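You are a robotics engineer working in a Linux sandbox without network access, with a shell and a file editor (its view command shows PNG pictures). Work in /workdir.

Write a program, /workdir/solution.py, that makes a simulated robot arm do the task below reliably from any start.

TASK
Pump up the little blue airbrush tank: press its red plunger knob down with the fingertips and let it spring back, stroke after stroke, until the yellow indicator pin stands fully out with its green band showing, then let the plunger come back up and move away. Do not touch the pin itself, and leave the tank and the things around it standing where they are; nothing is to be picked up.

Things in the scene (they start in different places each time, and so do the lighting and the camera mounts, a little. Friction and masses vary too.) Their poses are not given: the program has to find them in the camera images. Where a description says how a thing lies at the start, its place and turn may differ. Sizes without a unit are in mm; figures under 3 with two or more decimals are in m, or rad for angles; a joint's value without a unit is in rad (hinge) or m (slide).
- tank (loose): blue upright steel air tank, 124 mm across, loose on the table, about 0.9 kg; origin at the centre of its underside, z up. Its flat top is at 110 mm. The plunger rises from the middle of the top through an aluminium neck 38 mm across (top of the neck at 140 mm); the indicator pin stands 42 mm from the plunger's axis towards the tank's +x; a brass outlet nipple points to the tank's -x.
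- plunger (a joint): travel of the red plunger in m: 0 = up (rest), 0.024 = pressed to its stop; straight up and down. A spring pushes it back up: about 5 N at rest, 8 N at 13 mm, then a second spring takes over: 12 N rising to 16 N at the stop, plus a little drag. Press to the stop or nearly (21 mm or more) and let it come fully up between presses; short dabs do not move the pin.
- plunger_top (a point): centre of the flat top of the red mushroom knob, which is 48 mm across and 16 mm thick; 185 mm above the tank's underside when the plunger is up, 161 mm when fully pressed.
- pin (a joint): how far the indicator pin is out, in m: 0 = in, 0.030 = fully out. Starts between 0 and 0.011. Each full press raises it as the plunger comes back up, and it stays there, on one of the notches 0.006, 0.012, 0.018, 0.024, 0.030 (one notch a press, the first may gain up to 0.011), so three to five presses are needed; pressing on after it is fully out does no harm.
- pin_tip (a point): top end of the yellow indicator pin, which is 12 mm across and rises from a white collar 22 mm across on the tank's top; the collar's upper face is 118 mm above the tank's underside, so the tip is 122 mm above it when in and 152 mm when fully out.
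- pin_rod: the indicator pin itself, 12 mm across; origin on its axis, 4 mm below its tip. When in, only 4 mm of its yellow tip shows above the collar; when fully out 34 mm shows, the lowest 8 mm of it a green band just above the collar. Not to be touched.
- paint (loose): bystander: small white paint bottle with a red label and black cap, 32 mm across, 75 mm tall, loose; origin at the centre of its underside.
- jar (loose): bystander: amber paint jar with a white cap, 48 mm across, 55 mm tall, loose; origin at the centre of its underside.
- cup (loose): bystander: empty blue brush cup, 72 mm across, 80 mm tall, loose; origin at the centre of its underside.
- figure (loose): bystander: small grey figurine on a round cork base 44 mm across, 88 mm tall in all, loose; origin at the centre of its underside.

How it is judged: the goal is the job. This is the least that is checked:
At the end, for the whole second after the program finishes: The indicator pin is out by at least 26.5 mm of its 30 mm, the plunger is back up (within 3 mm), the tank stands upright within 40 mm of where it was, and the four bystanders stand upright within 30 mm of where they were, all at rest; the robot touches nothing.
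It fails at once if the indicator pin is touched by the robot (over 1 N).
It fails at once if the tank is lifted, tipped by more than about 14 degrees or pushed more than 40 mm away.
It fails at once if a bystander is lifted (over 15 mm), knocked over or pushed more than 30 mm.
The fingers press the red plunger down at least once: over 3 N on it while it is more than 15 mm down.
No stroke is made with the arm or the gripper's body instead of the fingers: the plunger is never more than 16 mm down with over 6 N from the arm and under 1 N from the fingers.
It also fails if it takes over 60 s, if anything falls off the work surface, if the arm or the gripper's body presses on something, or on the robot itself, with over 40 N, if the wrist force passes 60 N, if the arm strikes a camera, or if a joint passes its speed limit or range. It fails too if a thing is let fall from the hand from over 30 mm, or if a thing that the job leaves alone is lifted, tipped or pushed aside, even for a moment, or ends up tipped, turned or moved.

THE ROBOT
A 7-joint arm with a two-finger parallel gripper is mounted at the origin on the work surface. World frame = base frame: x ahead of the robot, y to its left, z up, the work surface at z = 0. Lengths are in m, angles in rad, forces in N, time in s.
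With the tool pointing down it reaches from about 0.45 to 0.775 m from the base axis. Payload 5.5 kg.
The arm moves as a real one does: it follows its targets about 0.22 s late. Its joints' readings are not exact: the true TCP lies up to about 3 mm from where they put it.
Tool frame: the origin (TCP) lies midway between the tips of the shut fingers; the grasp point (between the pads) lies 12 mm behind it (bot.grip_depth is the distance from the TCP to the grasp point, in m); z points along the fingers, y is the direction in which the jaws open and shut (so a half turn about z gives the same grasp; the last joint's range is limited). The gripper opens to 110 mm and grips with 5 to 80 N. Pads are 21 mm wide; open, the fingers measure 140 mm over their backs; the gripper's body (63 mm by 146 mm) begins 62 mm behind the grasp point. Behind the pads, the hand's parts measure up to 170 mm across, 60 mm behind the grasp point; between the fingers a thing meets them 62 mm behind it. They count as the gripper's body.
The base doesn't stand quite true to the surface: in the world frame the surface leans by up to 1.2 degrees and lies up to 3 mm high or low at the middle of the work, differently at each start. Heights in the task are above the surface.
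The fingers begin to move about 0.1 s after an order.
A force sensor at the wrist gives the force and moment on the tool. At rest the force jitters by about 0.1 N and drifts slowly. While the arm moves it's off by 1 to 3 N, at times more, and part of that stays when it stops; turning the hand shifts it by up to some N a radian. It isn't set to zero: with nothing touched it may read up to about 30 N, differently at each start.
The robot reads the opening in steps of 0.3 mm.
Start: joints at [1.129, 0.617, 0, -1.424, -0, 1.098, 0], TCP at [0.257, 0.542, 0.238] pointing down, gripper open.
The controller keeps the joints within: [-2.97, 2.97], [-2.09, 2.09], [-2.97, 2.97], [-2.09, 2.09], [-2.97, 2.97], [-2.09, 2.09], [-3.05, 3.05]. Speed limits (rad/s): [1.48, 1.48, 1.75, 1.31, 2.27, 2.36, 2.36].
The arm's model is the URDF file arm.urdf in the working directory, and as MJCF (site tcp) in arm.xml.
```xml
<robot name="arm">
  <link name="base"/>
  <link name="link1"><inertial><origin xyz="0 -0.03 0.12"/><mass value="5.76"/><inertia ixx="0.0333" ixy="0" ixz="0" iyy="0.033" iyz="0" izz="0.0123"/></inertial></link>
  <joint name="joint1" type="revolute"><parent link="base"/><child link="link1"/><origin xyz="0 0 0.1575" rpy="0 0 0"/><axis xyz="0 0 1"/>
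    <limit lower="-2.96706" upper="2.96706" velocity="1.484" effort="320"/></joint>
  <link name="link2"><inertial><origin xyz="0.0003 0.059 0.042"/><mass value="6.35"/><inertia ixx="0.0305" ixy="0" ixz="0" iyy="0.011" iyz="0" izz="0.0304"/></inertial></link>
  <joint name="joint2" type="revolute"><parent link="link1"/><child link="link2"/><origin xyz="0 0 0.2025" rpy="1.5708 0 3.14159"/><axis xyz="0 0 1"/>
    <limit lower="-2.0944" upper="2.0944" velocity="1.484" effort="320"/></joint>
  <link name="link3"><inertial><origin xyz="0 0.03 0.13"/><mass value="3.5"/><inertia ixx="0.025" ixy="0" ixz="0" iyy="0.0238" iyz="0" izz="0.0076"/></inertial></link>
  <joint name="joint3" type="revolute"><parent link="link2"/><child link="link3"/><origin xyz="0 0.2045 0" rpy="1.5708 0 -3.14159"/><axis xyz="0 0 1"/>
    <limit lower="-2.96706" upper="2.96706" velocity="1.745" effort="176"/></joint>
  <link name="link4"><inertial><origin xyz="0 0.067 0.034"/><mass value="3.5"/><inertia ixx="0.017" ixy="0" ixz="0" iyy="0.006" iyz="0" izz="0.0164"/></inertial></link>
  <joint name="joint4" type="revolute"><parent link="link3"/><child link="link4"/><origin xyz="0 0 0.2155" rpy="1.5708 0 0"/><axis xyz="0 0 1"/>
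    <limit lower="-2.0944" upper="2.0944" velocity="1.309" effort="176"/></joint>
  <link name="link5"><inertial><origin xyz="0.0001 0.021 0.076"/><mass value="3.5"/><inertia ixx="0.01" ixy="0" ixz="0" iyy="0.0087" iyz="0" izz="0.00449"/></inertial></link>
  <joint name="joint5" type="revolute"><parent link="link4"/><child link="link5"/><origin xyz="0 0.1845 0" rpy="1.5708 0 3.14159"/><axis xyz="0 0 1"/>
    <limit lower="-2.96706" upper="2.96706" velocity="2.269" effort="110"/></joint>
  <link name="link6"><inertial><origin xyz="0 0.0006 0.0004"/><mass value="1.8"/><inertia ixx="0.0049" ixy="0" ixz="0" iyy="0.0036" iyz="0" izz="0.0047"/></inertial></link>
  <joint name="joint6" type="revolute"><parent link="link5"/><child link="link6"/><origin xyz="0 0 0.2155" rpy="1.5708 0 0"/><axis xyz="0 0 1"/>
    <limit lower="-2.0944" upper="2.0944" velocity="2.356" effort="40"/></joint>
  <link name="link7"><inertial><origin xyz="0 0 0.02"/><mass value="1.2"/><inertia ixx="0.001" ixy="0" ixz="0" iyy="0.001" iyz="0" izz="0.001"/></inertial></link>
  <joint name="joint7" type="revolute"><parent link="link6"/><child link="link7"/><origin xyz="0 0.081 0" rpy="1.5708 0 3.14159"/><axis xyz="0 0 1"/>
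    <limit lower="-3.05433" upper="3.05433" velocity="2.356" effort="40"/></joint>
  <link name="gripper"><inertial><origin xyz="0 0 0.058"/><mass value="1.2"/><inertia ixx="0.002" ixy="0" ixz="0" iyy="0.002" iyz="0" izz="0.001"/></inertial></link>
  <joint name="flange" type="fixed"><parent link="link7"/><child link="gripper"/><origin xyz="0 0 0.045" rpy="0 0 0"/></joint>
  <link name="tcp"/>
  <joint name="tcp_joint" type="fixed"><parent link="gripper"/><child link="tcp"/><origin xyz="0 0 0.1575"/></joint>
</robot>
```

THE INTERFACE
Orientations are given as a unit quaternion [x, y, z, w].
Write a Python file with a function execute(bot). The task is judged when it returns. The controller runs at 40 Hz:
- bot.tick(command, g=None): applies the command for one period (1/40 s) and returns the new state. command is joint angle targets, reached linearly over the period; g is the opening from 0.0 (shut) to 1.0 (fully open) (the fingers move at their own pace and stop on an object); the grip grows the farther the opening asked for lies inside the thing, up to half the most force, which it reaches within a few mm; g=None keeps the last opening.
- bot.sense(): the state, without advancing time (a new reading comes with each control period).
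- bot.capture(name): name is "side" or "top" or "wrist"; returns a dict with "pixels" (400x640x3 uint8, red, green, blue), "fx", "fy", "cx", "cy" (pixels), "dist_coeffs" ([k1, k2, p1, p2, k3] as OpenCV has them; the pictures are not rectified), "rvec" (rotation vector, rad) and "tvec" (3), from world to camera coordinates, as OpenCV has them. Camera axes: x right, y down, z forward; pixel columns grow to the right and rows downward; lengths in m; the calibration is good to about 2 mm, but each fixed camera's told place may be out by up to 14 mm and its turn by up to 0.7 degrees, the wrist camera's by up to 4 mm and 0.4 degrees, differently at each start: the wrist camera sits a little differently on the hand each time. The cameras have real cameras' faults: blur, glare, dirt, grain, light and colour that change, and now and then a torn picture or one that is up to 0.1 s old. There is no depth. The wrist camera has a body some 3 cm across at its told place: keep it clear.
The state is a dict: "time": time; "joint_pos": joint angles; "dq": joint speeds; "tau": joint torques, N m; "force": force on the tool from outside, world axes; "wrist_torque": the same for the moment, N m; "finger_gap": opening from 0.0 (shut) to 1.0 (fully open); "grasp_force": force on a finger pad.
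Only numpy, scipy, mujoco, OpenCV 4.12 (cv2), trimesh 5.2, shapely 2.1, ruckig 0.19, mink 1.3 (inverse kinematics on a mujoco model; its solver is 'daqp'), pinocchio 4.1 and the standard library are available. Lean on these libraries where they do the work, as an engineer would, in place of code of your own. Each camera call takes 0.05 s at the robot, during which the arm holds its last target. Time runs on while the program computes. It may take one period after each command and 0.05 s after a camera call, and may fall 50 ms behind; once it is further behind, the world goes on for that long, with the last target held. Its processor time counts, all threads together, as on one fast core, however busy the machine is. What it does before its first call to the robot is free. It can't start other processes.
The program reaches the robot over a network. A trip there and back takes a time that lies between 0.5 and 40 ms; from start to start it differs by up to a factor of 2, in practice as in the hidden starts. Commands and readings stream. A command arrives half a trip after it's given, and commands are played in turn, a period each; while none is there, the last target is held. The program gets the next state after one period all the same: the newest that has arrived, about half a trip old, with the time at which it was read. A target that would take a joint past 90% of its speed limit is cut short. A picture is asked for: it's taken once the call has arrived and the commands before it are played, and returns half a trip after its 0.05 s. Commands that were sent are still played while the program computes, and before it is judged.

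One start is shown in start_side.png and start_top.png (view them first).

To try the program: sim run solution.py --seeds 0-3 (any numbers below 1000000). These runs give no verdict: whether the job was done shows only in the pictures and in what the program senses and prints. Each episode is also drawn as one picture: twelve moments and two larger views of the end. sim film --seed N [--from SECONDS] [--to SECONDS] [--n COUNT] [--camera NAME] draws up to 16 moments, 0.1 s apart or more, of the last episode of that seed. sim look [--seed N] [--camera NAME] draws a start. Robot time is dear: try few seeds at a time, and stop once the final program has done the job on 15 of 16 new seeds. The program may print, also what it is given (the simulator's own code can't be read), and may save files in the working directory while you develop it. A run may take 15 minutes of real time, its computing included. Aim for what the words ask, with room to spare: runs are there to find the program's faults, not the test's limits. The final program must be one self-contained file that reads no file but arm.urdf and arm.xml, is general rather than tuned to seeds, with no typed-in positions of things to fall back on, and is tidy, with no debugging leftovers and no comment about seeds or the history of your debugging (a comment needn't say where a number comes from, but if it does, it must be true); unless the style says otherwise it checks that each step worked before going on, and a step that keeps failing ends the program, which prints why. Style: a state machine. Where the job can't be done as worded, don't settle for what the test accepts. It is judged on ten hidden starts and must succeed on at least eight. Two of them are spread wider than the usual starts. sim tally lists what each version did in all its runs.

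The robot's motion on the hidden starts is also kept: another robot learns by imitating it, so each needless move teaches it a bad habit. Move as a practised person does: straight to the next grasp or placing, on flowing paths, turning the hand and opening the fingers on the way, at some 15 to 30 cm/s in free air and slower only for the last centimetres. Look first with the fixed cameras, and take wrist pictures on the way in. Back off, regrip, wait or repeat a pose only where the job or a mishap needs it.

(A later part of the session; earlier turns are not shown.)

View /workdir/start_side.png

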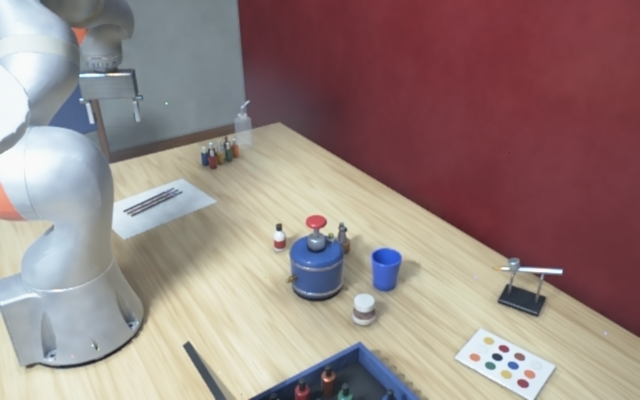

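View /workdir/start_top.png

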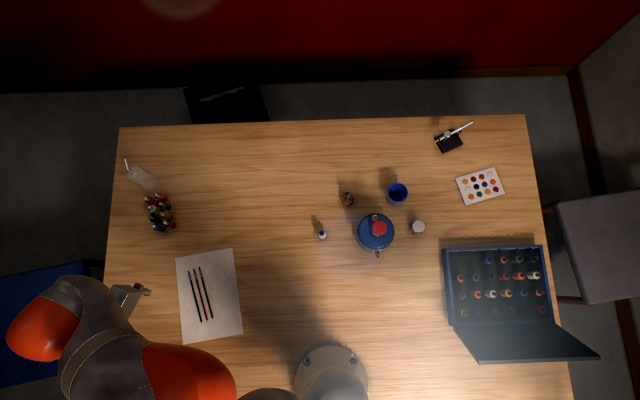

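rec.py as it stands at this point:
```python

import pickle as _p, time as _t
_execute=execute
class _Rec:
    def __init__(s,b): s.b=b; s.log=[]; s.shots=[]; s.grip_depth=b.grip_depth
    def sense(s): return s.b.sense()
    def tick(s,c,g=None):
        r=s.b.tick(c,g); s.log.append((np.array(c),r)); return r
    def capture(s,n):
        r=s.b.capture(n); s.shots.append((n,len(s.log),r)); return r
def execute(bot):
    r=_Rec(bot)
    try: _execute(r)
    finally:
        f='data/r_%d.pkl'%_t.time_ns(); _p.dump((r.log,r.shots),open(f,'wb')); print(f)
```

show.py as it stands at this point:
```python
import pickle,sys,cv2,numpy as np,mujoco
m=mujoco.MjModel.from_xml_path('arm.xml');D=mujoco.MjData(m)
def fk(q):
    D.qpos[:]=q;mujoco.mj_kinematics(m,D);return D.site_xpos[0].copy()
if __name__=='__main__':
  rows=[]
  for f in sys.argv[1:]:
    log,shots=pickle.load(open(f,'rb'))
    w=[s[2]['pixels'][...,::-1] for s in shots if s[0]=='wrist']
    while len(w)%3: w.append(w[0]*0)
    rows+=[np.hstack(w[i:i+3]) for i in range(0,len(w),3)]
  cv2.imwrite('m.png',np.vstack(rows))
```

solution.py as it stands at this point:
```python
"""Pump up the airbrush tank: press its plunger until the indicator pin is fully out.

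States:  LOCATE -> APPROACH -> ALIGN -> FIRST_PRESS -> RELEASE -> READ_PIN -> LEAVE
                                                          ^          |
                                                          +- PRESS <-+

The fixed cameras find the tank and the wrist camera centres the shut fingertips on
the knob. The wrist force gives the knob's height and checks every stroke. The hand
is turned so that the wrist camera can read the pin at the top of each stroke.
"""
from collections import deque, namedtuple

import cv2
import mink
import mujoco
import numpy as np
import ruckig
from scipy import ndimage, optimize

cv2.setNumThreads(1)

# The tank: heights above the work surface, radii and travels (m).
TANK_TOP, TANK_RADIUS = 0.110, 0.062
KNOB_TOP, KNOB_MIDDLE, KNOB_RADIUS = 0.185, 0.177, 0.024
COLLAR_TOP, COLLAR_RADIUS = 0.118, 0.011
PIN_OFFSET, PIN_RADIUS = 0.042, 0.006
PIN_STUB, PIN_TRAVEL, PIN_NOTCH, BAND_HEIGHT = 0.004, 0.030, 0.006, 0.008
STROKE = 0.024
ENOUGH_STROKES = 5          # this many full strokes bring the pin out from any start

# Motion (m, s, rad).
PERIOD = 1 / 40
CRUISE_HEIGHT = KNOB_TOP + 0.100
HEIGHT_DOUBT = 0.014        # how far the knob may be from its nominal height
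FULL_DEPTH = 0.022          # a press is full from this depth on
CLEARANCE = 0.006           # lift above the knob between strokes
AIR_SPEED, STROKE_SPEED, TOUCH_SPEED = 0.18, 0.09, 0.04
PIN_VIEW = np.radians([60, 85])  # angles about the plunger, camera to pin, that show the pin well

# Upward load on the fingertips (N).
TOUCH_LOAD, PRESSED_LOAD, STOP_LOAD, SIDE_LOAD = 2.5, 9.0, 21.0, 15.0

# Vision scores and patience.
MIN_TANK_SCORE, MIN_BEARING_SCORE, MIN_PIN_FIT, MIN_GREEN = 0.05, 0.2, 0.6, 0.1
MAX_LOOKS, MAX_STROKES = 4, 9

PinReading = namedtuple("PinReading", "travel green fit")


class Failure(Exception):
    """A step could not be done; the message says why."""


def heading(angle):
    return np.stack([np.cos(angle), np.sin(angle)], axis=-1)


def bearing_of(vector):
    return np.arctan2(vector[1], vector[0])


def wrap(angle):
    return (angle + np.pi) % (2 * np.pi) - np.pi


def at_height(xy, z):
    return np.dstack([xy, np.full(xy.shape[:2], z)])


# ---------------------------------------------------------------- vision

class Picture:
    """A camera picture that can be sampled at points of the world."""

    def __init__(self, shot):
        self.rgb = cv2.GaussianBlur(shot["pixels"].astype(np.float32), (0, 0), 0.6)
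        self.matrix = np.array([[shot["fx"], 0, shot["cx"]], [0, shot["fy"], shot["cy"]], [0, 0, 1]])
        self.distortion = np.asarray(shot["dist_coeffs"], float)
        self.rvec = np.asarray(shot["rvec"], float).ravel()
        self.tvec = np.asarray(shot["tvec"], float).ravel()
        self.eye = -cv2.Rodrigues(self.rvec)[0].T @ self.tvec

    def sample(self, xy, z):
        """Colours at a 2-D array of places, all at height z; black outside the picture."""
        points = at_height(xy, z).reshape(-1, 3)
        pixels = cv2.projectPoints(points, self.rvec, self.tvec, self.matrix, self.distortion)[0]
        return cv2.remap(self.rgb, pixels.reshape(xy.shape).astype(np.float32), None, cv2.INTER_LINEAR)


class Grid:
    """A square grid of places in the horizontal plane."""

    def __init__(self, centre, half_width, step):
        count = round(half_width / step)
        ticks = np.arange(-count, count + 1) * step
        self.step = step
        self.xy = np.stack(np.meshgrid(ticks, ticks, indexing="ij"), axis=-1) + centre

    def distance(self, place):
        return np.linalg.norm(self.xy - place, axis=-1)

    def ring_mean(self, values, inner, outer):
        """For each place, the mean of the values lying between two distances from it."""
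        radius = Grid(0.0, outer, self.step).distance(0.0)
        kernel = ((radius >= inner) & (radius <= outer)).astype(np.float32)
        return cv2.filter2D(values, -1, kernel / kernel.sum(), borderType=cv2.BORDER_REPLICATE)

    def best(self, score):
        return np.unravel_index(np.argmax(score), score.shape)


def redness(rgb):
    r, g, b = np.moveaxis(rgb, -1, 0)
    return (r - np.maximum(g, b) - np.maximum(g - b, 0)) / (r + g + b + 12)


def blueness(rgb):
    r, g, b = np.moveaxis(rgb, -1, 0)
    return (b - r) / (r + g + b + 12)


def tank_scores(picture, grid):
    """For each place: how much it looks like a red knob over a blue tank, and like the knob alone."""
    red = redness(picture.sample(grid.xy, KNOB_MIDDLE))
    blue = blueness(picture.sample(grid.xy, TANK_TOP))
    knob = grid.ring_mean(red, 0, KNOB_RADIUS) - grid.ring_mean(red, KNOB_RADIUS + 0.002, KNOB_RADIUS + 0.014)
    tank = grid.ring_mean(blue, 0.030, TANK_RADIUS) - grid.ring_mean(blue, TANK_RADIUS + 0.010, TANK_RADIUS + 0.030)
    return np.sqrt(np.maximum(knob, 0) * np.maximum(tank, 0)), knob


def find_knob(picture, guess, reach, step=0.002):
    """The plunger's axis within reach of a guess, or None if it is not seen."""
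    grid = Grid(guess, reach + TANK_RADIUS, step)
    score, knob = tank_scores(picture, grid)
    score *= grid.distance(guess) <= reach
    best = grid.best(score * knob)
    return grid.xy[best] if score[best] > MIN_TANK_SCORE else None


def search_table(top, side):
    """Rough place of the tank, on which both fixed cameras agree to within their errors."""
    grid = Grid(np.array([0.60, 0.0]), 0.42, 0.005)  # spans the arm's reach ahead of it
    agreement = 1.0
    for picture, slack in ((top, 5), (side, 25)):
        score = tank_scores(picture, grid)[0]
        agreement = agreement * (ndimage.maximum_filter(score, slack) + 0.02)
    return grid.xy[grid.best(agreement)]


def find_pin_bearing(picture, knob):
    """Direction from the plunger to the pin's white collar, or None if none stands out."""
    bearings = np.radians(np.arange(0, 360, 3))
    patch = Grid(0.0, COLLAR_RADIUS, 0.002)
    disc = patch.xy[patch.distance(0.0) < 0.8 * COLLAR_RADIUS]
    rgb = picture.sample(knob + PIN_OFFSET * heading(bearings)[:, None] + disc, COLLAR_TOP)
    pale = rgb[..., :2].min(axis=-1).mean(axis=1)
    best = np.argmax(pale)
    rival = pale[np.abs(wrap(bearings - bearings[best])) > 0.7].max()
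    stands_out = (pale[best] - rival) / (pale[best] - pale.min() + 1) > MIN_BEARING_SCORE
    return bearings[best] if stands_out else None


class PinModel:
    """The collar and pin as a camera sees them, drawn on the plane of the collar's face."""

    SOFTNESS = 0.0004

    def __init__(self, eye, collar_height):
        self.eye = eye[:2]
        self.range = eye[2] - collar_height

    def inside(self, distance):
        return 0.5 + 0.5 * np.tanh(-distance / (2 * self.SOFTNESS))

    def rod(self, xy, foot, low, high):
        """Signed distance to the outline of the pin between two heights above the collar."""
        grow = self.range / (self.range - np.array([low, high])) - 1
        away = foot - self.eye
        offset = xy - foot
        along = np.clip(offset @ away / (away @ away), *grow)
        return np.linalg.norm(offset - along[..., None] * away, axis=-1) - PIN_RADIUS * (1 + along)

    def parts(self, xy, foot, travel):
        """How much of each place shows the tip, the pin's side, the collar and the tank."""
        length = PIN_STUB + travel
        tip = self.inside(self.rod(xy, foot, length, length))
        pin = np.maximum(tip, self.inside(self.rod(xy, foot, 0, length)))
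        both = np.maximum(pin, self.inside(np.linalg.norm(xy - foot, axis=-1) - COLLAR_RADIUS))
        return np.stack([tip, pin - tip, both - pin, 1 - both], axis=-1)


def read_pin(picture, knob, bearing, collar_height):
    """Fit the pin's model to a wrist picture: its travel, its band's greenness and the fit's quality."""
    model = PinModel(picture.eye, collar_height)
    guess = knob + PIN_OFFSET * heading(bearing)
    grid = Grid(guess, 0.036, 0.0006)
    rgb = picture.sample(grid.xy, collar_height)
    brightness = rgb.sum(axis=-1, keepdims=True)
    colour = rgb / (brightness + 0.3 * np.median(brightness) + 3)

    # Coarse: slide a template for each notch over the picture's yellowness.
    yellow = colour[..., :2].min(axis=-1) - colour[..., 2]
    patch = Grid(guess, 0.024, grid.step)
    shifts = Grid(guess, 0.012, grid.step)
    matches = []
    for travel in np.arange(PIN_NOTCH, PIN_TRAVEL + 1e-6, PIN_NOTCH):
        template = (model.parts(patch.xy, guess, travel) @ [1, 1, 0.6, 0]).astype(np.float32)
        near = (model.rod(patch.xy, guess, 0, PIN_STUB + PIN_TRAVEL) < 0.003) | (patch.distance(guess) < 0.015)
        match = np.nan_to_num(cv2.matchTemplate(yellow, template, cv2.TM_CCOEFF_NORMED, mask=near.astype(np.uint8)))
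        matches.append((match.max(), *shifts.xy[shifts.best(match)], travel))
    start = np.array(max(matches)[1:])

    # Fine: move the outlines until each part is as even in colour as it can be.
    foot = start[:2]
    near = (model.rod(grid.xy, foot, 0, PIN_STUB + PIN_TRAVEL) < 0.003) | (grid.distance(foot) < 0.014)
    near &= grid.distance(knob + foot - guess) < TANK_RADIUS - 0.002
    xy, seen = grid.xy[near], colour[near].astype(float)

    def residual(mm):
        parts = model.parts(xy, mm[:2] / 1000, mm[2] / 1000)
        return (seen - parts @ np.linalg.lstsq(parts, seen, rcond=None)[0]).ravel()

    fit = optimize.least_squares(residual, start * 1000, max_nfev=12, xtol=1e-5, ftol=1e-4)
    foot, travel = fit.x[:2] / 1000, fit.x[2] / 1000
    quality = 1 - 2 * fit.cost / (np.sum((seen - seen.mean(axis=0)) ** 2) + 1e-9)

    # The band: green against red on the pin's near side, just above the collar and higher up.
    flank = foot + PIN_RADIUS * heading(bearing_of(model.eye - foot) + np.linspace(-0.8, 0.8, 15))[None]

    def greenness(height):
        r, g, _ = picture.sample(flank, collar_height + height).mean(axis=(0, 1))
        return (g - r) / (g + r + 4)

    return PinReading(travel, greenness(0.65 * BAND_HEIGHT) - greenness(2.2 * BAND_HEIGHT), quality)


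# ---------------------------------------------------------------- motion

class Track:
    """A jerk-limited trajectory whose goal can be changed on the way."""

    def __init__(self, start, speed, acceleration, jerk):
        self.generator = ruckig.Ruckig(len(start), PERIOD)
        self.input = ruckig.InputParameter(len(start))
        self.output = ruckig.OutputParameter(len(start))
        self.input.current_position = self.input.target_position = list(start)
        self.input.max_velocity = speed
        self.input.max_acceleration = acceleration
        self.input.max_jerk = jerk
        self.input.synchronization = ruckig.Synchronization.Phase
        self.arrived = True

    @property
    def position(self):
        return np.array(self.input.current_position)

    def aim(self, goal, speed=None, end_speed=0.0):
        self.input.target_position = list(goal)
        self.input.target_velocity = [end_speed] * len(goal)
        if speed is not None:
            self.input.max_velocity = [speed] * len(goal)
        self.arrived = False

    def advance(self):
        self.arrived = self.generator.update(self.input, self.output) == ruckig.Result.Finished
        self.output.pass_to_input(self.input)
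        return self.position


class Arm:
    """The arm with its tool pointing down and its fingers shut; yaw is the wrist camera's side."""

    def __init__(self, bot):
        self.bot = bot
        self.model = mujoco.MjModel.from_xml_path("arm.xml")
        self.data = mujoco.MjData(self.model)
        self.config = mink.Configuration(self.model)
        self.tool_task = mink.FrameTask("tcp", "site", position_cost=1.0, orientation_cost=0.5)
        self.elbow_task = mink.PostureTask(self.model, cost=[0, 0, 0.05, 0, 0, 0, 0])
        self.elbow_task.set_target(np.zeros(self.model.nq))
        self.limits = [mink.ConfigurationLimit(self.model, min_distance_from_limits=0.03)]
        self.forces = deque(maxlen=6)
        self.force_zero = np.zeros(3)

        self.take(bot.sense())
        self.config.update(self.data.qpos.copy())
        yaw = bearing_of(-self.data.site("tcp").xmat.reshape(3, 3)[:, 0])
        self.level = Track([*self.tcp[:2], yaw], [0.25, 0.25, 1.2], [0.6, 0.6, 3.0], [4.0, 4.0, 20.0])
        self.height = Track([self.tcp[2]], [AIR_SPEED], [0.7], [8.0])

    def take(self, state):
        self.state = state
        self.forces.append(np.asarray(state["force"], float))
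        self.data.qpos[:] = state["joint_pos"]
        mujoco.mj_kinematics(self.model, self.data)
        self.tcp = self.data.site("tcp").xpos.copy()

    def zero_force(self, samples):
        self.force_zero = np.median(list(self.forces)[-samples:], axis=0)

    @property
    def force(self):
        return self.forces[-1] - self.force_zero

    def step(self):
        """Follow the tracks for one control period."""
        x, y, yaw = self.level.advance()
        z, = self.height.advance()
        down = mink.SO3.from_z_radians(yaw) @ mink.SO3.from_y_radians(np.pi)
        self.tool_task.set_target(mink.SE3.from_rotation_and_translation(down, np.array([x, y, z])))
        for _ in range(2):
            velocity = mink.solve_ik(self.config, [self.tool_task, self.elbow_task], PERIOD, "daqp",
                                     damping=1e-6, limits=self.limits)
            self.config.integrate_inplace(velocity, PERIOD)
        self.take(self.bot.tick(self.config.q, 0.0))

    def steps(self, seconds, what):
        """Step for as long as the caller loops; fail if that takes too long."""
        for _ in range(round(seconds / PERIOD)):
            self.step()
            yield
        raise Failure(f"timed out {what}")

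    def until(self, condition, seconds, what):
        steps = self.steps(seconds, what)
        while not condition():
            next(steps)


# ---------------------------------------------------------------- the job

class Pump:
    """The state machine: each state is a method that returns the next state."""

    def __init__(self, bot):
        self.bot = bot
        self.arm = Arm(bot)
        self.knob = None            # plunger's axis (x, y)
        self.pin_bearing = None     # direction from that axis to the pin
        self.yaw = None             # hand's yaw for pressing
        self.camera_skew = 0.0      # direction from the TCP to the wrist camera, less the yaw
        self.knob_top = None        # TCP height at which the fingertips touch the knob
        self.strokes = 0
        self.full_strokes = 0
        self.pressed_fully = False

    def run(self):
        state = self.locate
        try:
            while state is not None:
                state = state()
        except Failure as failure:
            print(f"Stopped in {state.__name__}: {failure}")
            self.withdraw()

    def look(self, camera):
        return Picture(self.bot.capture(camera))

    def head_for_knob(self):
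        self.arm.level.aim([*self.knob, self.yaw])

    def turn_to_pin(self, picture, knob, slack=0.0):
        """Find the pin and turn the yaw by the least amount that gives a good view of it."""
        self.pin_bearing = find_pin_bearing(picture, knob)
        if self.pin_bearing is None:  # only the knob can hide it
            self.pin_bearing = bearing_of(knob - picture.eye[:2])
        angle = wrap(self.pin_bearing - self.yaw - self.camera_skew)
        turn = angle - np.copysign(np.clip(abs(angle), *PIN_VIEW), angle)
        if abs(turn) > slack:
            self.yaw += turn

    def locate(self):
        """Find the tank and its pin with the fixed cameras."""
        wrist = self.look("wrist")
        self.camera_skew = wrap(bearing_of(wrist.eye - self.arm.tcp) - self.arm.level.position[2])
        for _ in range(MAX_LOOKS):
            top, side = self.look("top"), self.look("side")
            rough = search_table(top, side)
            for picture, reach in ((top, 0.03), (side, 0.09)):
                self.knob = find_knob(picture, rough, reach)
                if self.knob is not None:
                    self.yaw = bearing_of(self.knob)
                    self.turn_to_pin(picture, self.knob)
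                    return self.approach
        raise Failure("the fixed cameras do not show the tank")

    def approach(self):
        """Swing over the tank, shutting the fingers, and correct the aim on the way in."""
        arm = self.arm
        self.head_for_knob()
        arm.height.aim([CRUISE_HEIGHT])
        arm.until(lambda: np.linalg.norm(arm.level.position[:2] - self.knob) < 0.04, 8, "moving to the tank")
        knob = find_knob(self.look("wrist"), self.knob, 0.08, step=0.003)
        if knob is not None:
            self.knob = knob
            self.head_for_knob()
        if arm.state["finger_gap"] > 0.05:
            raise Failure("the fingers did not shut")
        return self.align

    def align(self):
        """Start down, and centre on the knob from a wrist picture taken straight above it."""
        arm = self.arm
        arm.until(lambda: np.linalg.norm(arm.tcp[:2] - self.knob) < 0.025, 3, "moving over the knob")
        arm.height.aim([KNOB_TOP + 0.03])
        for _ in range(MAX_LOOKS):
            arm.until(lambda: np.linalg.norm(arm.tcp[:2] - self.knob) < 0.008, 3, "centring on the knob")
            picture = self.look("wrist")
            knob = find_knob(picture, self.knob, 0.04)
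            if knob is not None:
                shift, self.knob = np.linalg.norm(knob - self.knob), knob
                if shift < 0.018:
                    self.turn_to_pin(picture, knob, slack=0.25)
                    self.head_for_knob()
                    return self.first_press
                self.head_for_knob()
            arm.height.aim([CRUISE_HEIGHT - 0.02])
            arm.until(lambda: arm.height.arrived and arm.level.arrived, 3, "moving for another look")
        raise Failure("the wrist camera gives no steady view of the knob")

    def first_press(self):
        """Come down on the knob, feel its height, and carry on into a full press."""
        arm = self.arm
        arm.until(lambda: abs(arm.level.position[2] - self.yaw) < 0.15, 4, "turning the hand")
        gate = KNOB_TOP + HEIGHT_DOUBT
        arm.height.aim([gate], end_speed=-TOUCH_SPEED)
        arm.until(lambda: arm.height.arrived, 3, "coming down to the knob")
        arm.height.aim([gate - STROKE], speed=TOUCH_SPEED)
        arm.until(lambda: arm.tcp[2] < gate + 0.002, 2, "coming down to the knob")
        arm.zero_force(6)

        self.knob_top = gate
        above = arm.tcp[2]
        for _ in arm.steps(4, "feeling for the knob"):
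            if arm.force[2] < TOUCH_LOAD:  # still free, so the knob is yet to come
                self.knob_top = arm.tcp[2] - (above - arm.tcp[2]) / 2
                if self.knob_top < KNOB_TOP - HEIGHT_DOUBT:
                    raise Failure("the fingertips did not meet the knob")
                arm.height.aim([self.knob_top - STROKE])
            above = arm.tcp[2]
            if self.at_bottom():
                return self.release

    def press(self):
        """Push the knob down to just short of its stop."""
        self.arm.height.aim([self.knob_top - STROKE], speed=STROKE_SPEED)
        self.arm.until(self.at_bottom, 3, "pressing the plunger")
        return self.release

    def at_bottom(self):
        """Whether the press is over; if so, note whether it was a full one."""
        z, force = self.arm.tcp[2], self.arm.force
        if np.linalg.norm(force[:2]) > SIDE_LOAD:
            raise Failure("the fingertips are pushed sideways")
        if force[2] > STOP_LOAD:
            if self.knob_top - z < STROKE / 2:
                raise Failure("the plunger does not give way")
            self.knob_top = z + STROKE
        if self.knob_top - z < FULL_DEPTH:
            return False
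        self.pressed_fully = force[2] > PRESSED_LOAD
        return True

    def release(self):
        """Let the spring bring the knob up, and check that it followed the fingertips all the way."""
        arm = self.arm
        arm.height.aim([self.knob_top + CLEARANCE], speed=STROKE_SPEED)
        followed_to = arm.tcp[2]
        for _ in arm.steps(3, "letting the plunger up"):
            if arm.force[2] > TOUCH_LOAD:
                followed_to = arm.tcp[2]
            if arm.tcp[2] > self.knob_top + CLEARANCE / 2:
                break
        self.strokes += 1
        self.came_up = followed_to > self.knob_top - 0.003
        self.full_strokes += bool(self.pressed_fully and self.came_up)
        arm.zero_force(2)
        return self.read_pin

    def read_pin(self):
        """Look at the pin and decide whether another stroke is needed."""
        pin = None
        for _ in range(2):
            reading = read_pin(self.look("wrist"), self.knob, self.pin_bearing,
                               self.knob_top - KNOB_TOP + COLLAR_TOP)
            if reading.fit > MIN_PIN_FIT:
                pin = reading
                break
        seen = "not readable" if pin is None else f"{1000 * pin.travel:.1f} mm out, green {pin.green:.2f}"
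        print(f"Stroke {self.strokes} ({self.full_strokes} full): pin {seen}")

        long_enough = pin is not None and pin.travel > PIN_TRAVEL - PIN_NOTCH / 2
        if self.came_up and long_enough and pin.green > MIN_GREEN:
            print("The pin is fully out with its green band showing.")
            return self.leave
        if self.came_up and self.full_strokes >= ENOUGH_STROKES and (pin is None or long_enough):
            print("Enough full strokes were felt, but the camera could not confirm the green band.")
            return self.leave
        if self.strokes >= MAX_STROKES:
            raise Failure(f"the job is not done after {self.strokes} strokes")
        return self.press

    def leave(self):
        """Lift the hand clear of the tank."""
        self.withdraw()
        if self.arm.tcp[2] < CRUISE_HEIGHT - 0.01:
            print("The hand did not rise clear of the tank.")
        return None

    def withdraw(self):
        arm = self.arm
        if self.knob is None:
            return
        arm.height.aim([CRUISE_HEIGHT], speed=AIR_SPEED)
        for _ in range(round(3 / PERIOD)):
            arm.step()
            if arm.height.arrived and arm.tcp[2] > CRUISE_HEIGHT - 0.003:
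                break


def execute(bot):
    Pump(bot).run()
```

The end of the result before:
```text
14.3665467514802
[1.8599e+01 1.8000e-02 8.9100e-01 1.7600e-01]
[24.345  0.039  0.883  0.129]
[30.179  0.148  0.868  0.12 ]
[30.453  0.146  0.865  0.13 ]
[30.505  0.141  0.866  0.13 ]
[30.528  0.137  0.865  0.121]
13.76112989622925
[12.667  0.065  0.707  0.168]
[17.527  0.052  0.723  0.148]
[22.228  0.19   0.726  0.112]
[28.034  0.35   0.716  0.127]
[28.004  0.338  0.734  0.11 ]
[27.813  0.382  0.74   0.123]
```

```bash
cd /workdir; mkdir -p old; mv data/r_* old/; cat >> rec.py <<'E'
_rp=read_pin
def read_pin(pic,*a):
    _args.append(a); return _rp(pic,*a)
E
sed -i 's/^_execute=execute/_execute=execute; _args=[]/; s/_p.dump((r.log,r.shots)/_p.dump((r.log,r.shots,_args)/' rec.py; sed -i 's/log,shots=pickle/log,shots,*_=pickle/' show.py; cat solution.py rec.py > dev.py; sim run dev.py --seeds 7-13
```

```text
seed 7: ran (12.13 s)
  peaks (forces smoothed over 0.04 s; joint_speed as a share of its limit): {'wrist_N': 14.8, 'joint_speed': 0.41}
  printed:
    Stroke 1 (1 full): pin 13.0 mm out, green 0.03
    Stroke 2 (2 full): pin 18.4 mm out, green 0.04
    Stroke 3 (3 full): pin 23.6 mm out, green 0.10
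    Stroke 4 (4 full): pin 29.9 mm out, green 0.23
    The pin is fully out with its green band showing.
    data/r_1799215894903570917.pkl
seed 8: ran (12.5 s)
  peaks (forces smoothed over 0.04 s; joint_speed as a share of its limit): {'wrist_N': 15.5, 'joint_speed': 0.39}
  printed:
    Stroke 1 (1 full): pin 13.0 mm out, green -0.02
    Stroke 2 (2 full): pin 18.9 mm out, green 0.03
    Stroke 3 (3 full): pin 24.5 mm out, green 0.08
    Stroke 4 (4 full): pin 30.3 mm out, green 0.21
    The pin is fully out with its green band showing.
    data/r_1799215896496497138.pkl
seed 9: ran (11.67 s)
  peaks (forces smoothed over 0.04 s; joint_speed as a share of its limit): {'wrist_N': 15.72, 'joint_speed': 0.4}
  printed:
    Stroke 1 (1 full): pin 16.6 mm out, green 0.02
    Stroke 2 (2 full): pin 24.1 mm out, green 0.04
    Stroke 3 (3 full): pin 30.1 mm out, green 0.19
    The pin is fully out with its green band showing.
    data/r_1799215892512643465.pkl
seed 10: ran (12.8 s)
  peaks (forces smoothed over 0.04 s; joint_speed as a share of its limit): {'wrist_N': 15.35, 'joint_speed': 0.39}
  printed:
    Stroke 1 (1 full): pin 10.1 mm out, green -0.00
    Stroke 2 (2 full): pin 15.5 mm out, green 0.01
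    Stroke 3 (3 full): pin 22.1 mm out, green 0.02
    Stroke 4 (4 full): pin 30.5 mm out, green 0.11
    The pin is fully out with its green band showing.
    data/r_1799215895919940291.pkl
seed 11: ran (12.93 s)
  peaks (forces smoothed over 0.04 s; joint_speed as a share of its limit): {'wrist_N': 14.87, 'joint_speed': 0.4}
  printed:
    Stroke 1 (1 full): pin not readable
    Stroke 2 (2 full): pin not readable
    Stroke 3 (3 full): pin 31.3 mm out, green 0.05
    Stroke 4 (4 full): pin 31.9 mm out, green 0.24
    The pin is fully out with its green band showing.
    data/r_1799215935574263164.pkl
seed 12: ran (10.53 s)
  peaks (forces smoothed over 0.04 s; joint_speed as a share of its limit): {'wrist_N': 15.05, 'joint_speed': 0.39}
  printed:
    Stroke 1 (1 full): pin 17.5 mm out, green 0.03
    Stroke 2 (2 full): pin 23.3 mm out, green 0.10
    Stroke 3 (3 full): pin 28.5 mm out, green 0.51
    The pin is fully out with its green band showing.
    data/r_1799215929159283484.pkl
seed 13: ran (10.71 s)
  peaks (forces smoothed over 0.04 s; joint_speed as a share of its limit): {'wrist_N': 16.34, 'joint_speed': 0.41}
  printed:
    Stroke 1 (1 full): pin not readable
    Stroke 2 (2 full): pin not readable
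    Stroke 3 (3 full): pin 33.2 mm out, green 0.31
    The pin is fully out with its green band showing.
    data/r_1799215932667425948.pkl
seed 7 drawn, picture: /workdir/pics/film_12_7.png
seed 8 drawn, picture: /workdir/pics/film_12_8.png
seed 9 drawn, picture: /workdir/pics/film_12_9.png
seed 10 drawn, picture: /workdir/pics/film_12_10.png
seed 11 drawn, picture: /workdir/pics/film_12_11.png
seed 12 drawn, picture: /workdir/pics/film_12_12.png
seed 13 drawn, picture: /workdir/pics/film_12_13.png
7 run
```

```bash
cd /workdir; cat > pins.py <<'E'
from solution import *
import pickle,glob,sys,time
rows=[]
for f in sys.argv[1:]:
    log,sh,args=pickle.load(open(f,'rb'))
    r=[];last=None
    for s,a in zip(sh[-len(args):],args):
        p=Picture(s[2]); t=time.time(); rd=read_pin(p,*a); t=time.time()-t
        c=a[0]+PIN_OFFSET*heading(a[1])
        u=cv2.projectPoints(np.array([[*c,a[2]+.012]]),p.rvec,p.tvec,p.matrix,p.distortion)[0].ravel().astype(int)
        im=s[2]['pixels'][u[1]-40:u[1]+40,u[0]-40:u[0]+40,::-1].astype(float); mx=np.percentile(im,99)
        im=cv2.resize(np.clip(im*250/mx,0,255).astype('uint8'),(270,270),interpolation=cv2.INTER_CUBIC)
        cv2.putText(im,'%.1f g%.2f q%.2f m%d'%(rd.travel*1e3,rd.green,rd.fit,mx),(3,16),0,.55,(0,0,255),2)
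        cv2.putText(im,'%s %dms'%(f[-13:-9],t*1e3),(3,262),0,.5,(0,0,255),1)
        r.append(im)
    r+=[r[0]*0]*7; rows.append(np.hstack(r[:7]))
cv2.imwrite('m.png',np.vstack(rows))
E
OMP_NUM_THREADS=1 python3 pins.py data/r_*
```

View /workdir/m.png

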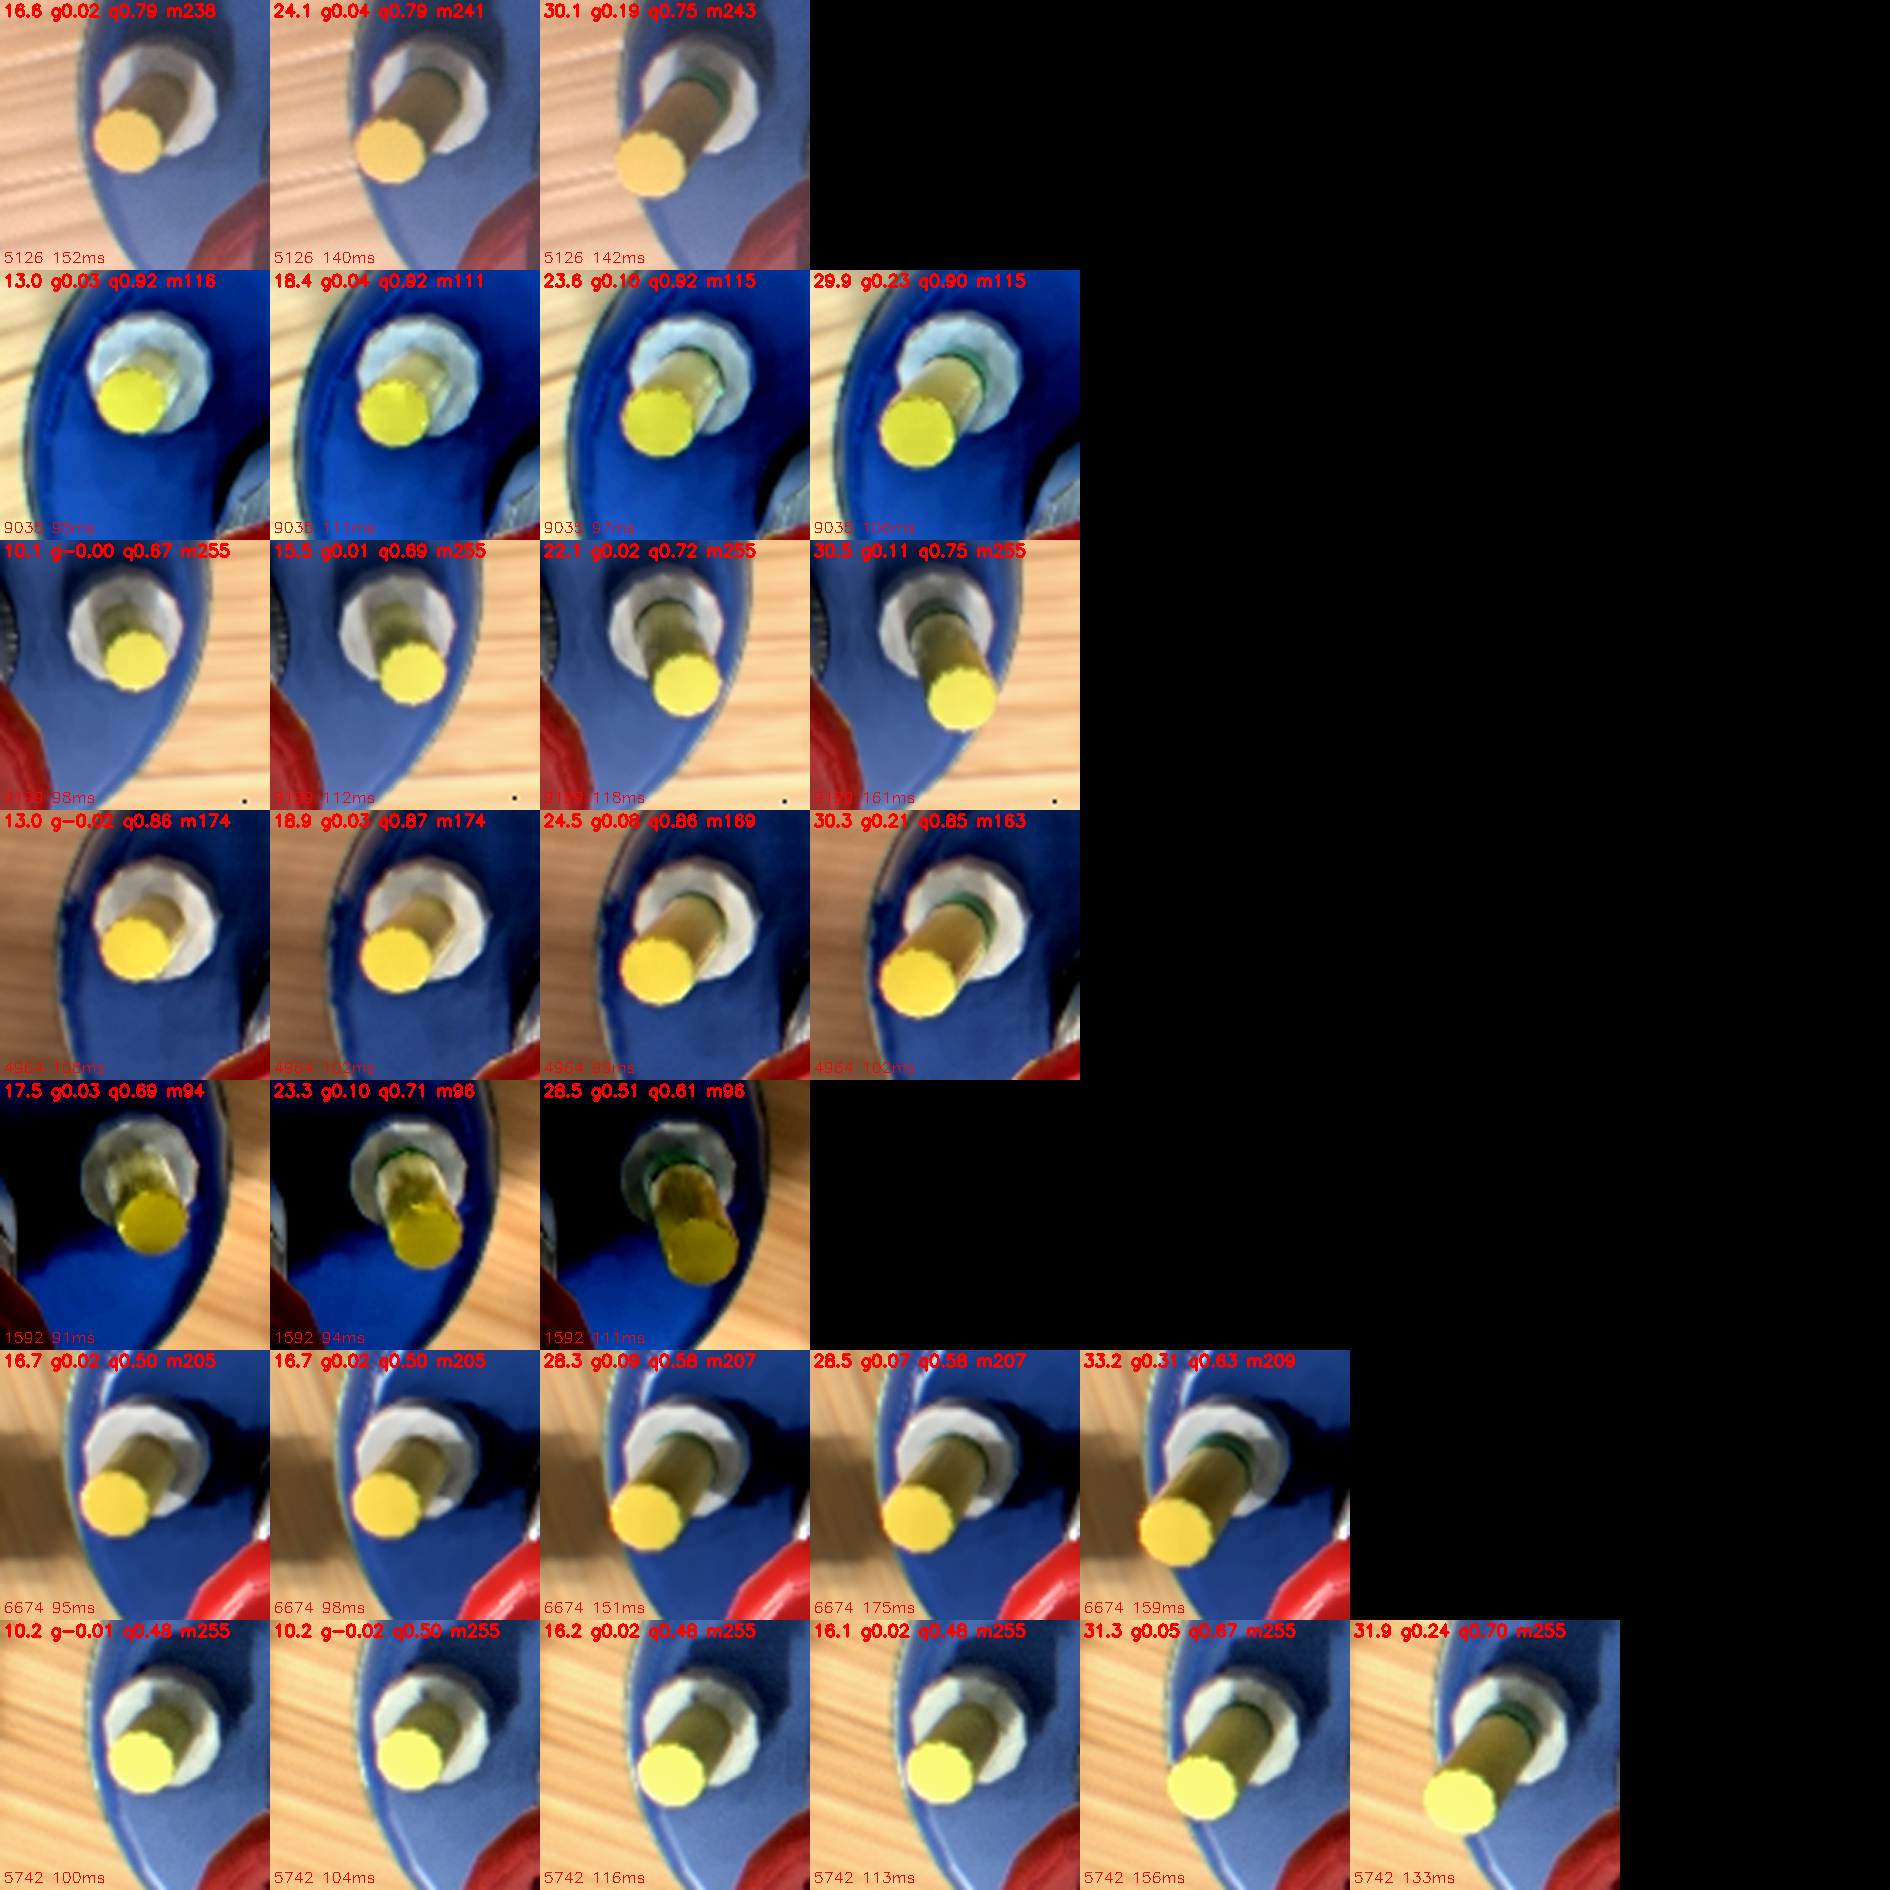

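```bash
cd /workdir; cat > newpin.txt <<'E'
class PinView:
    """The surroundings of the pin in a picture, redrawn on the plane of the collar's face."""

    def __init__(self, picture, guess, collar_height):
        self.guess = guess
        self.grid = Grid(guess, 0.040, 0.0006)
        self.tones = np.sqrt(picture.sample(self.grid.xy, collar_height) + 4)
        self.away = guess - picture.eye[:2]
        self.range = picture.eye[2] - collar_height

    def arc(self, radius, height, span):
        """Points, from the pin's foot, and normals of a level arc about the side facing the camera."""
        normals = heading(bearing_of(-self.away) + np.radians(np.arange(-span, span + 1, 10)))
        scale = self.range / (self.range - height)
        return (scale - 1) * self.away + scale * radius * normals, normals

    def tones_at(self, xy):
        index = (xy - self.grid.xy[0, 0]) / self.grid.step
        return cv2.remap(self.tones, index[..., ::-1].astype(np.float32), None, cv2.INTER_LINEAR)

    def edge(self, points, normals):
        """For each row of points, how well edges in the picture follow it, from 0 to 1."""
        across, along = 0.0005 * normals, 0.0005 * normals[..., ::-1] * [1, -1]
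        step, drift = (np.linalg.norm(self.tones_at(points + d) - self.tones_at(points - d), axis=-1)
                       for d in (across, along))
        contrast = np.maximum(step - drift, 0)
        return (contrast / (contrast + 0.25 * self.tones.mean())).mean(axis=-1)

    def find_foot(self):
        """Where the outlines of the collar and of the pin's foot fit best."""
        arcs = (self.arc(COLLAR_RADIUS, 0, 130), self.arc(COLLAR_RADIUS, TANK_TOP - COLLAR_TOP, 70),
                self.arc(PIN_RADIUS, 0, 70))
        points, normals = map(np.vstack, zip(*arcs))
        foot = self.guess
        for reach, step in ((0.011, 0.0006), (0.0008, 0.0002)):
            feet = Grid(foot, reach, step).xy.reshape(-1, 2)
            foot = feet[np.argmax(self.edge(feet[:, None] + points, normals))]
        return foot

    def find_travel(self, foot):
        """The travel at which the outline of the pin's tip fits best, and how well it fits."""
        travels = np.arange(0, PIN_TRAVEL + PIN_NOTCH, 0.00025)
        arcs = [self.arc(PIN_RADIUS, PIN_STUB + travel, 175) for travel in travels]
        points, normals = np.array([arc[0] for arc in arcs]), arcs[0][1]
        sideways = heading(bearing_of(self.away) + np.pi / 2)
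        fit = np.max([self.edge(foot + points + lean * sideways, normals)
                      for lean in np.linspace(-0.001, 0.001, 7)], axis=0)
        return travels[np.argmax(fit)], fit.max()

    def greenness(self, foot, height):
        """Green against red on the pin's near side at a height above the collar."""
        r, g, _ = self.tones_at(foot + self.arc(PIN_RADIUS, height, 50)[0][None]).mean(axis=(0, 1))
        return (g - r) / (g + r)


def read_pin(picture, knob, bearing, collar_height):
    """The pin's travel, how much greener its band's place is than the rest, and the fit's quality."""
    view = PinView(picture, knob + PIN_OFFSET * heading(bearing), collar_height)
    foot = view.find_foot()
    travel, fit = view.find_travel(foot)
    green = view.greenness(foot, 0.65 * BAND_HEIGHT) - view.greenness(foot, 2 * BAND_HEIGHT)
    return PinReading(travel, green, fit)


E
python3 - <<'E'
s=open('solution.py').read()
a=s.index('class PinModel');b=s.index('# ---------------------------------------------------------------- motion')
s=s[:a]+open('newpin.txt').read()+s[b:]
s=s.replace('from scipy import ndimage, optimize','from scipy import ndimage')
open('solution.py','w').write(s)
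E
cat > t3.py <<'E'
from solution import *
import pickle,glob,time,sys
np.set_printoptions(precision=3,suppress=True,linewidth=200)
def cases():
    for f,k,b,z in zip(sorted(glob.glob('old/r_*')),([.6445,-.007],[.6255,.109]),(276,270),(.1864,.1832)):
        log,sh=pickle.load(open(f,'rb')); yield f,[(s[2],(np.array(k),np.radians(b),z-.067)) for s in sh[4:9]]
    for f in sorted(glob.glob('data/r_*')):
        log,sh,args=pickle.load(open(f,'rb')); yield f,[(s[2],a) for s,a in zip(sh[-len(args):],args)]
if __name__=='__main__':
  for f,L in cases():
    print(f)
    for s,a in L:
        t=time.time();p=Picture(s);r=read_pin(p,*a);t=time.time()-t
        v=PinView(p,a[0]+PIN_OFFSET*heading(a[1]),a[2]);ft=v.find_foot()
        print('  %.1f g%.3f q%.2f %dms'%(r.travel*1e3,r.green,r.fit,t*1e3),np.round((ft-v.guess)*1e3,1),np.array([v.greenness(ft,h/1e3)-v.greenness(ft,.016) for h in range(-3,12,1)]))
E
OMP_NUM_THREADS=1 python3 t3.py
```

```text
old/r_1799215595808323232.pkl
  16.0 g0.009 q0.40 87ms [2.4 0.8] [0.02  0.019 0.017 0.015 0.013 0.011 0.01  0.009 0.009 0.009 0.009 0.008 0.008 0.007 0.006]
  22.8 g0.009 q0.45 64ms [2.8 0.8] [0.022 0.024 0.027 0.028 0.028 0.024 0.019 0.014 0.01  0.007 0.005 0.004 0.003 0.003 0.003]
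  27.8 g0.054 q0.49 56ms [2.4 0.8] [0.035 0.041 0.048 0.056 0.064 0.069 0.07  0.066 0.057 0.044 0.031 0.02  0.014 0.01  0.007]
  28.0 g0.060 q0.47 56ms [2.4 0.8] [0.034 0.04  0.047 0.055 0.063 0.068 0.071 0.069 0.062 0.051 0.038 0.026 0.018 0.013 0.009]
  28.0 g0.059 q0.47 55ms [2.4 0.8] [0.033 0.038 0.045 0.053 0.061 0.066 0.069 0.067 0.061 0.05  0.038 0.026 0.018 0.012 0.008]
old/r_1799215597376361911.pkl
  9.0 g0.018 q0.61 66ms [ 1.6 -0.4] [0.045 0.043 0.041 0.037 0.033 0.029 0.025 0.021 0.018 0.015 0.013 0.011 0.01  0.008 0.008]
  14.2 g0.010 q0.59 57ms [ 1.6 -0.2] [0.043 0.04  0.035 0.029 0.023 0.018 0.014 0.012 0.011 0.01  0.009 0.008 0.007 0.006 0.005]
  20.0 g0.018 q0.60 58ms [ 1.8 -0.6] [0.079 0.093 0.107 0.111 0.097 0.074 0.049 0.032 0.019 0.013 0.009 0.007 0.006 0.004 0.003]
  25.0 g0.110 q0.58 58ms [ 1.6 -0.2] [0.107 0.122 0.137 0.152 0.165 0.169 0.167 0.148 0.117 0.084 0.06  0.041 0.029 0.02  0.014]
  26.0 g0.145 q0.58 60ms [2. 0.] [0.09  0.101 0.114 0.129 0.142 0.155 0.163 0.167 0.149 0.119 0.081 0.052 0.033 0.022 0.014]
data/r_1799215892512643465.pkl
  15.5 g0.010 q0.46 57ms [ 2.4 -1.2] [0.027 0.025 0.022 0.018 0.015 0.013 0.012 0.011 0.01  0.009 0.009 0.008 0.007 0.006 0.005]
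  21.8 g0.018 q0.42 55ms [ 2.8 -1.4] [0.031 0.033 0.035 0.038 0.039 0.037 0.032 0.025 0.019 0.014 0.01  0.008 0.006 0.004 0.003]
  27.2 g0.081 q0.32 58ms [ 2.6 -1.4] [0.042 0.046 0.052 0.06  0.069 0.077 0.083 0.085 0.083 0.073 0.058 0.043 0.03  0.02  0.013]
data/r_1799215894903570917.pkl
  10.2 g0.010 q0.52 66ms [2. 0.] [0.032 0.031 0.028 0.025 0.022 0.018 0.015 0.012 0.01  0.009 0.008 0.008 0.007 0.006 0.005]
  16.5 g0.011 q0.55 66ms [ 2.  -0.2] [0.035 0.033 0.031 0.028 0.024 0.021 0.017 0.014 0.011 0.01  0.009 0.007 0.007 0.006 0.005]
  22.0 g0.031 q0.55 62ms [ 2.2 -0.2] [0.044 0.048 0.053 0.059 0.064 0.062 0.053 0.042 0.032 0.025 0.02  0.017 0.014 0.011 0.009]
  27.5 g0.115 q0.60 66ms [2. 0.] [0.061 0.068 0.078 0.089 0.101 0.111 0.117 0.121 0.117 0.104 0.081 0.056 0.037 0.023 0.015]
data/r_1799215895919940291.pkl
  9.2 g-0.000 q0.45 60ms [3.8 0.4] [ 0.001  0.001 -0.    -0.001 -0.001 -0.001 -0.001 -0.    -0.    -0.001 -0.001 -0.002 -0.003 -0.003 -0.003]
  14.8 g0.003 q0.51 57ms [4.  0.4] [0.003 0.003 0.003 0.003 0.003 0.003 0.003 0.003 0.003 0.002 0.002 0.002 0.001 0.001 0.001]
  20.5 g0.011 q0.51 57ms [4.6 0.4] [0.009 0.012 0.015 0.019 0.022 0.021 0.018 0.015 0.011 0.009 0.007 0.006 0.005 0.005 0.004]
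  25.2 g0.043 q0.42 61ms [4.4 0.2] [0.016 0.02  0.025 0.032 0.039 0.046 0.05  0.05  0.044 0.034 0.024 0.017 0.012 0.009 0.006]
data/r_1799215896496497138.pkl
  10.2 g-0.010 q0.52 56ms [ 0.6 -0.2] [ 0.015  0.012  0.008  0.002 -0.004 -0.008 -0.01  -0.011 -0.01  -0.01  -0.01  -0.011 -0.012 -0.013 -0.013]
  16.8 g0.016 q0.58 58ms [ 0.6 -0.2] [0.035 0.033 0.029 0.024 0.02  0.017 0.015 0.016 0.016 0.016 0.015 0.013 0.011 0.01  0.008]
  23.0 g0.030 q0.63 57ms [ 0.8 -0.2] [0.043 0.043 0.044 0.043 0.043 0.041 0.038 0.035 0.031 0.027 0.024 0.022 0.019 0.016 0.014]
  28.2 g0.106 q0.63 59ms [ 0.6 -0.2] [0.045 0.048 0.053 0.063 0.076 0.091 0.104 0.11  0.108 0.095 0.075 0.055 0.039 0.028 0.02 ]
data/r_1799215929159283484.pkl
  16.5 g0.014 q0.60 59ms [ 3.2 -0.4] [0.021 0.021 0.02  0.019 0.018 0.017 0.016 0.015 0.014 0.013 0.013 0.012 0.011 0.009 0.008]
  20.5 g0.019 q0.56 58ms [ 2.6 -0.6] [0.082 0.096 0.098 0.083 0.061 0.043 0.031 0.024 0.02  0.017 0.015 0.013 0.012 0.01  0.008]
  28.2 g0.190 q0.58 58ms [2.8 0. ] [0.111 0.133 0.157 0.179 0.197 0.21  0.216 0.214 0.196 0.16  0.11  0.07  0.047 0.033 0.024]
data/r_1799215932667425948.pkl
  16.8 g0.009 q0.55 67ms [-1.6  0.6] [0.031 0.028 0.025 0.02  0.015 0.012 0.01  0.01  0.009 0.009 0.008 0.008 0.007 0.006 0.005]
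  17.0 g0.010 q0.56 56ms [-1.6  0.8] [0.033 0.031 0.027 0.023 0.018 0.013 0.011 0.01  0.01  0.01  0.009 0.008 0.007 0.006 0.004]
  23.5 g0.037 q0.59 70ms [-1.2  1. ] [0.032 0.034 0.037 0.042 0.049 0.056 0.056 0.049 0.039 0.029 0.022 0.018 0.015 0.012 0.01 ]
  23.8 g0.027 q0.59 60ms [-1.2  1. ] [0.033 0.035 0.038 0.043 0.049 0.052 0.049 0.04  0.029 0.021 0.015 0.011 0.009 0.007 0.006]
  29.2 g0.141 q0.55 70ms [-1.4  1. ] [0.038 0.039 0.042 0.049 0.063 0.086 0.112 0.131 0.14  0.139 0.119 0.089 0.059 0.038 0.024]
data/r_1799215935574263164.pkl
  10.8 g-0.011 q0.48 59ms [ 0.8 -0.8] [-0.005 -0.005 -0.006 -0.008 -0.009 -0.009 -0.01  -0.01  -0.01  -0.012 -0.014 -0.015 -0.016 -0.017 -0.017]
  10.5 g-0.011 q0.48 59ms [ 0.6 -0.8] [-0.003 -0.005 -0.007 -0.009 -0.01  -0.011 -0.011 -0.011 -0.011 -0.012 -0.013 -0.013 -0.014 -0.014 -0.013]
  16.0 g0.006 q0.45 70ms [ 0.6 -0.8] [0.019 0.017 0.015 0.012 0.009 0.007 0.006 0.006 0.006 0.005 0.005 0.004 0.004 0.003 0.002]
  15.8 g0.008 q0.46 54ms [ 0.6 -0.8] [0.023 0.021 0.018 0.016 0.013 0.011 0.01  0.009 0.008 0.007 0.006 0.005 0.004 0.003 0.002]
  22.5 g0.018 q0.44 51ms [ 1.  -0.8] [0.025 0.027 0.03  0.035 0.039 0.038 0.033 0.025 0.019 0.015 0.012 0.01  0.009 0.007 0.006]
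  28.5 g0.097 q0.34 54ms [ 0.8 -0.8] [0.038 0.042 0.049 0.061 0.075 0.088 0.097 0.1   0.099 0.089 0.068 0.048 0.032 0.021 0.013]
```

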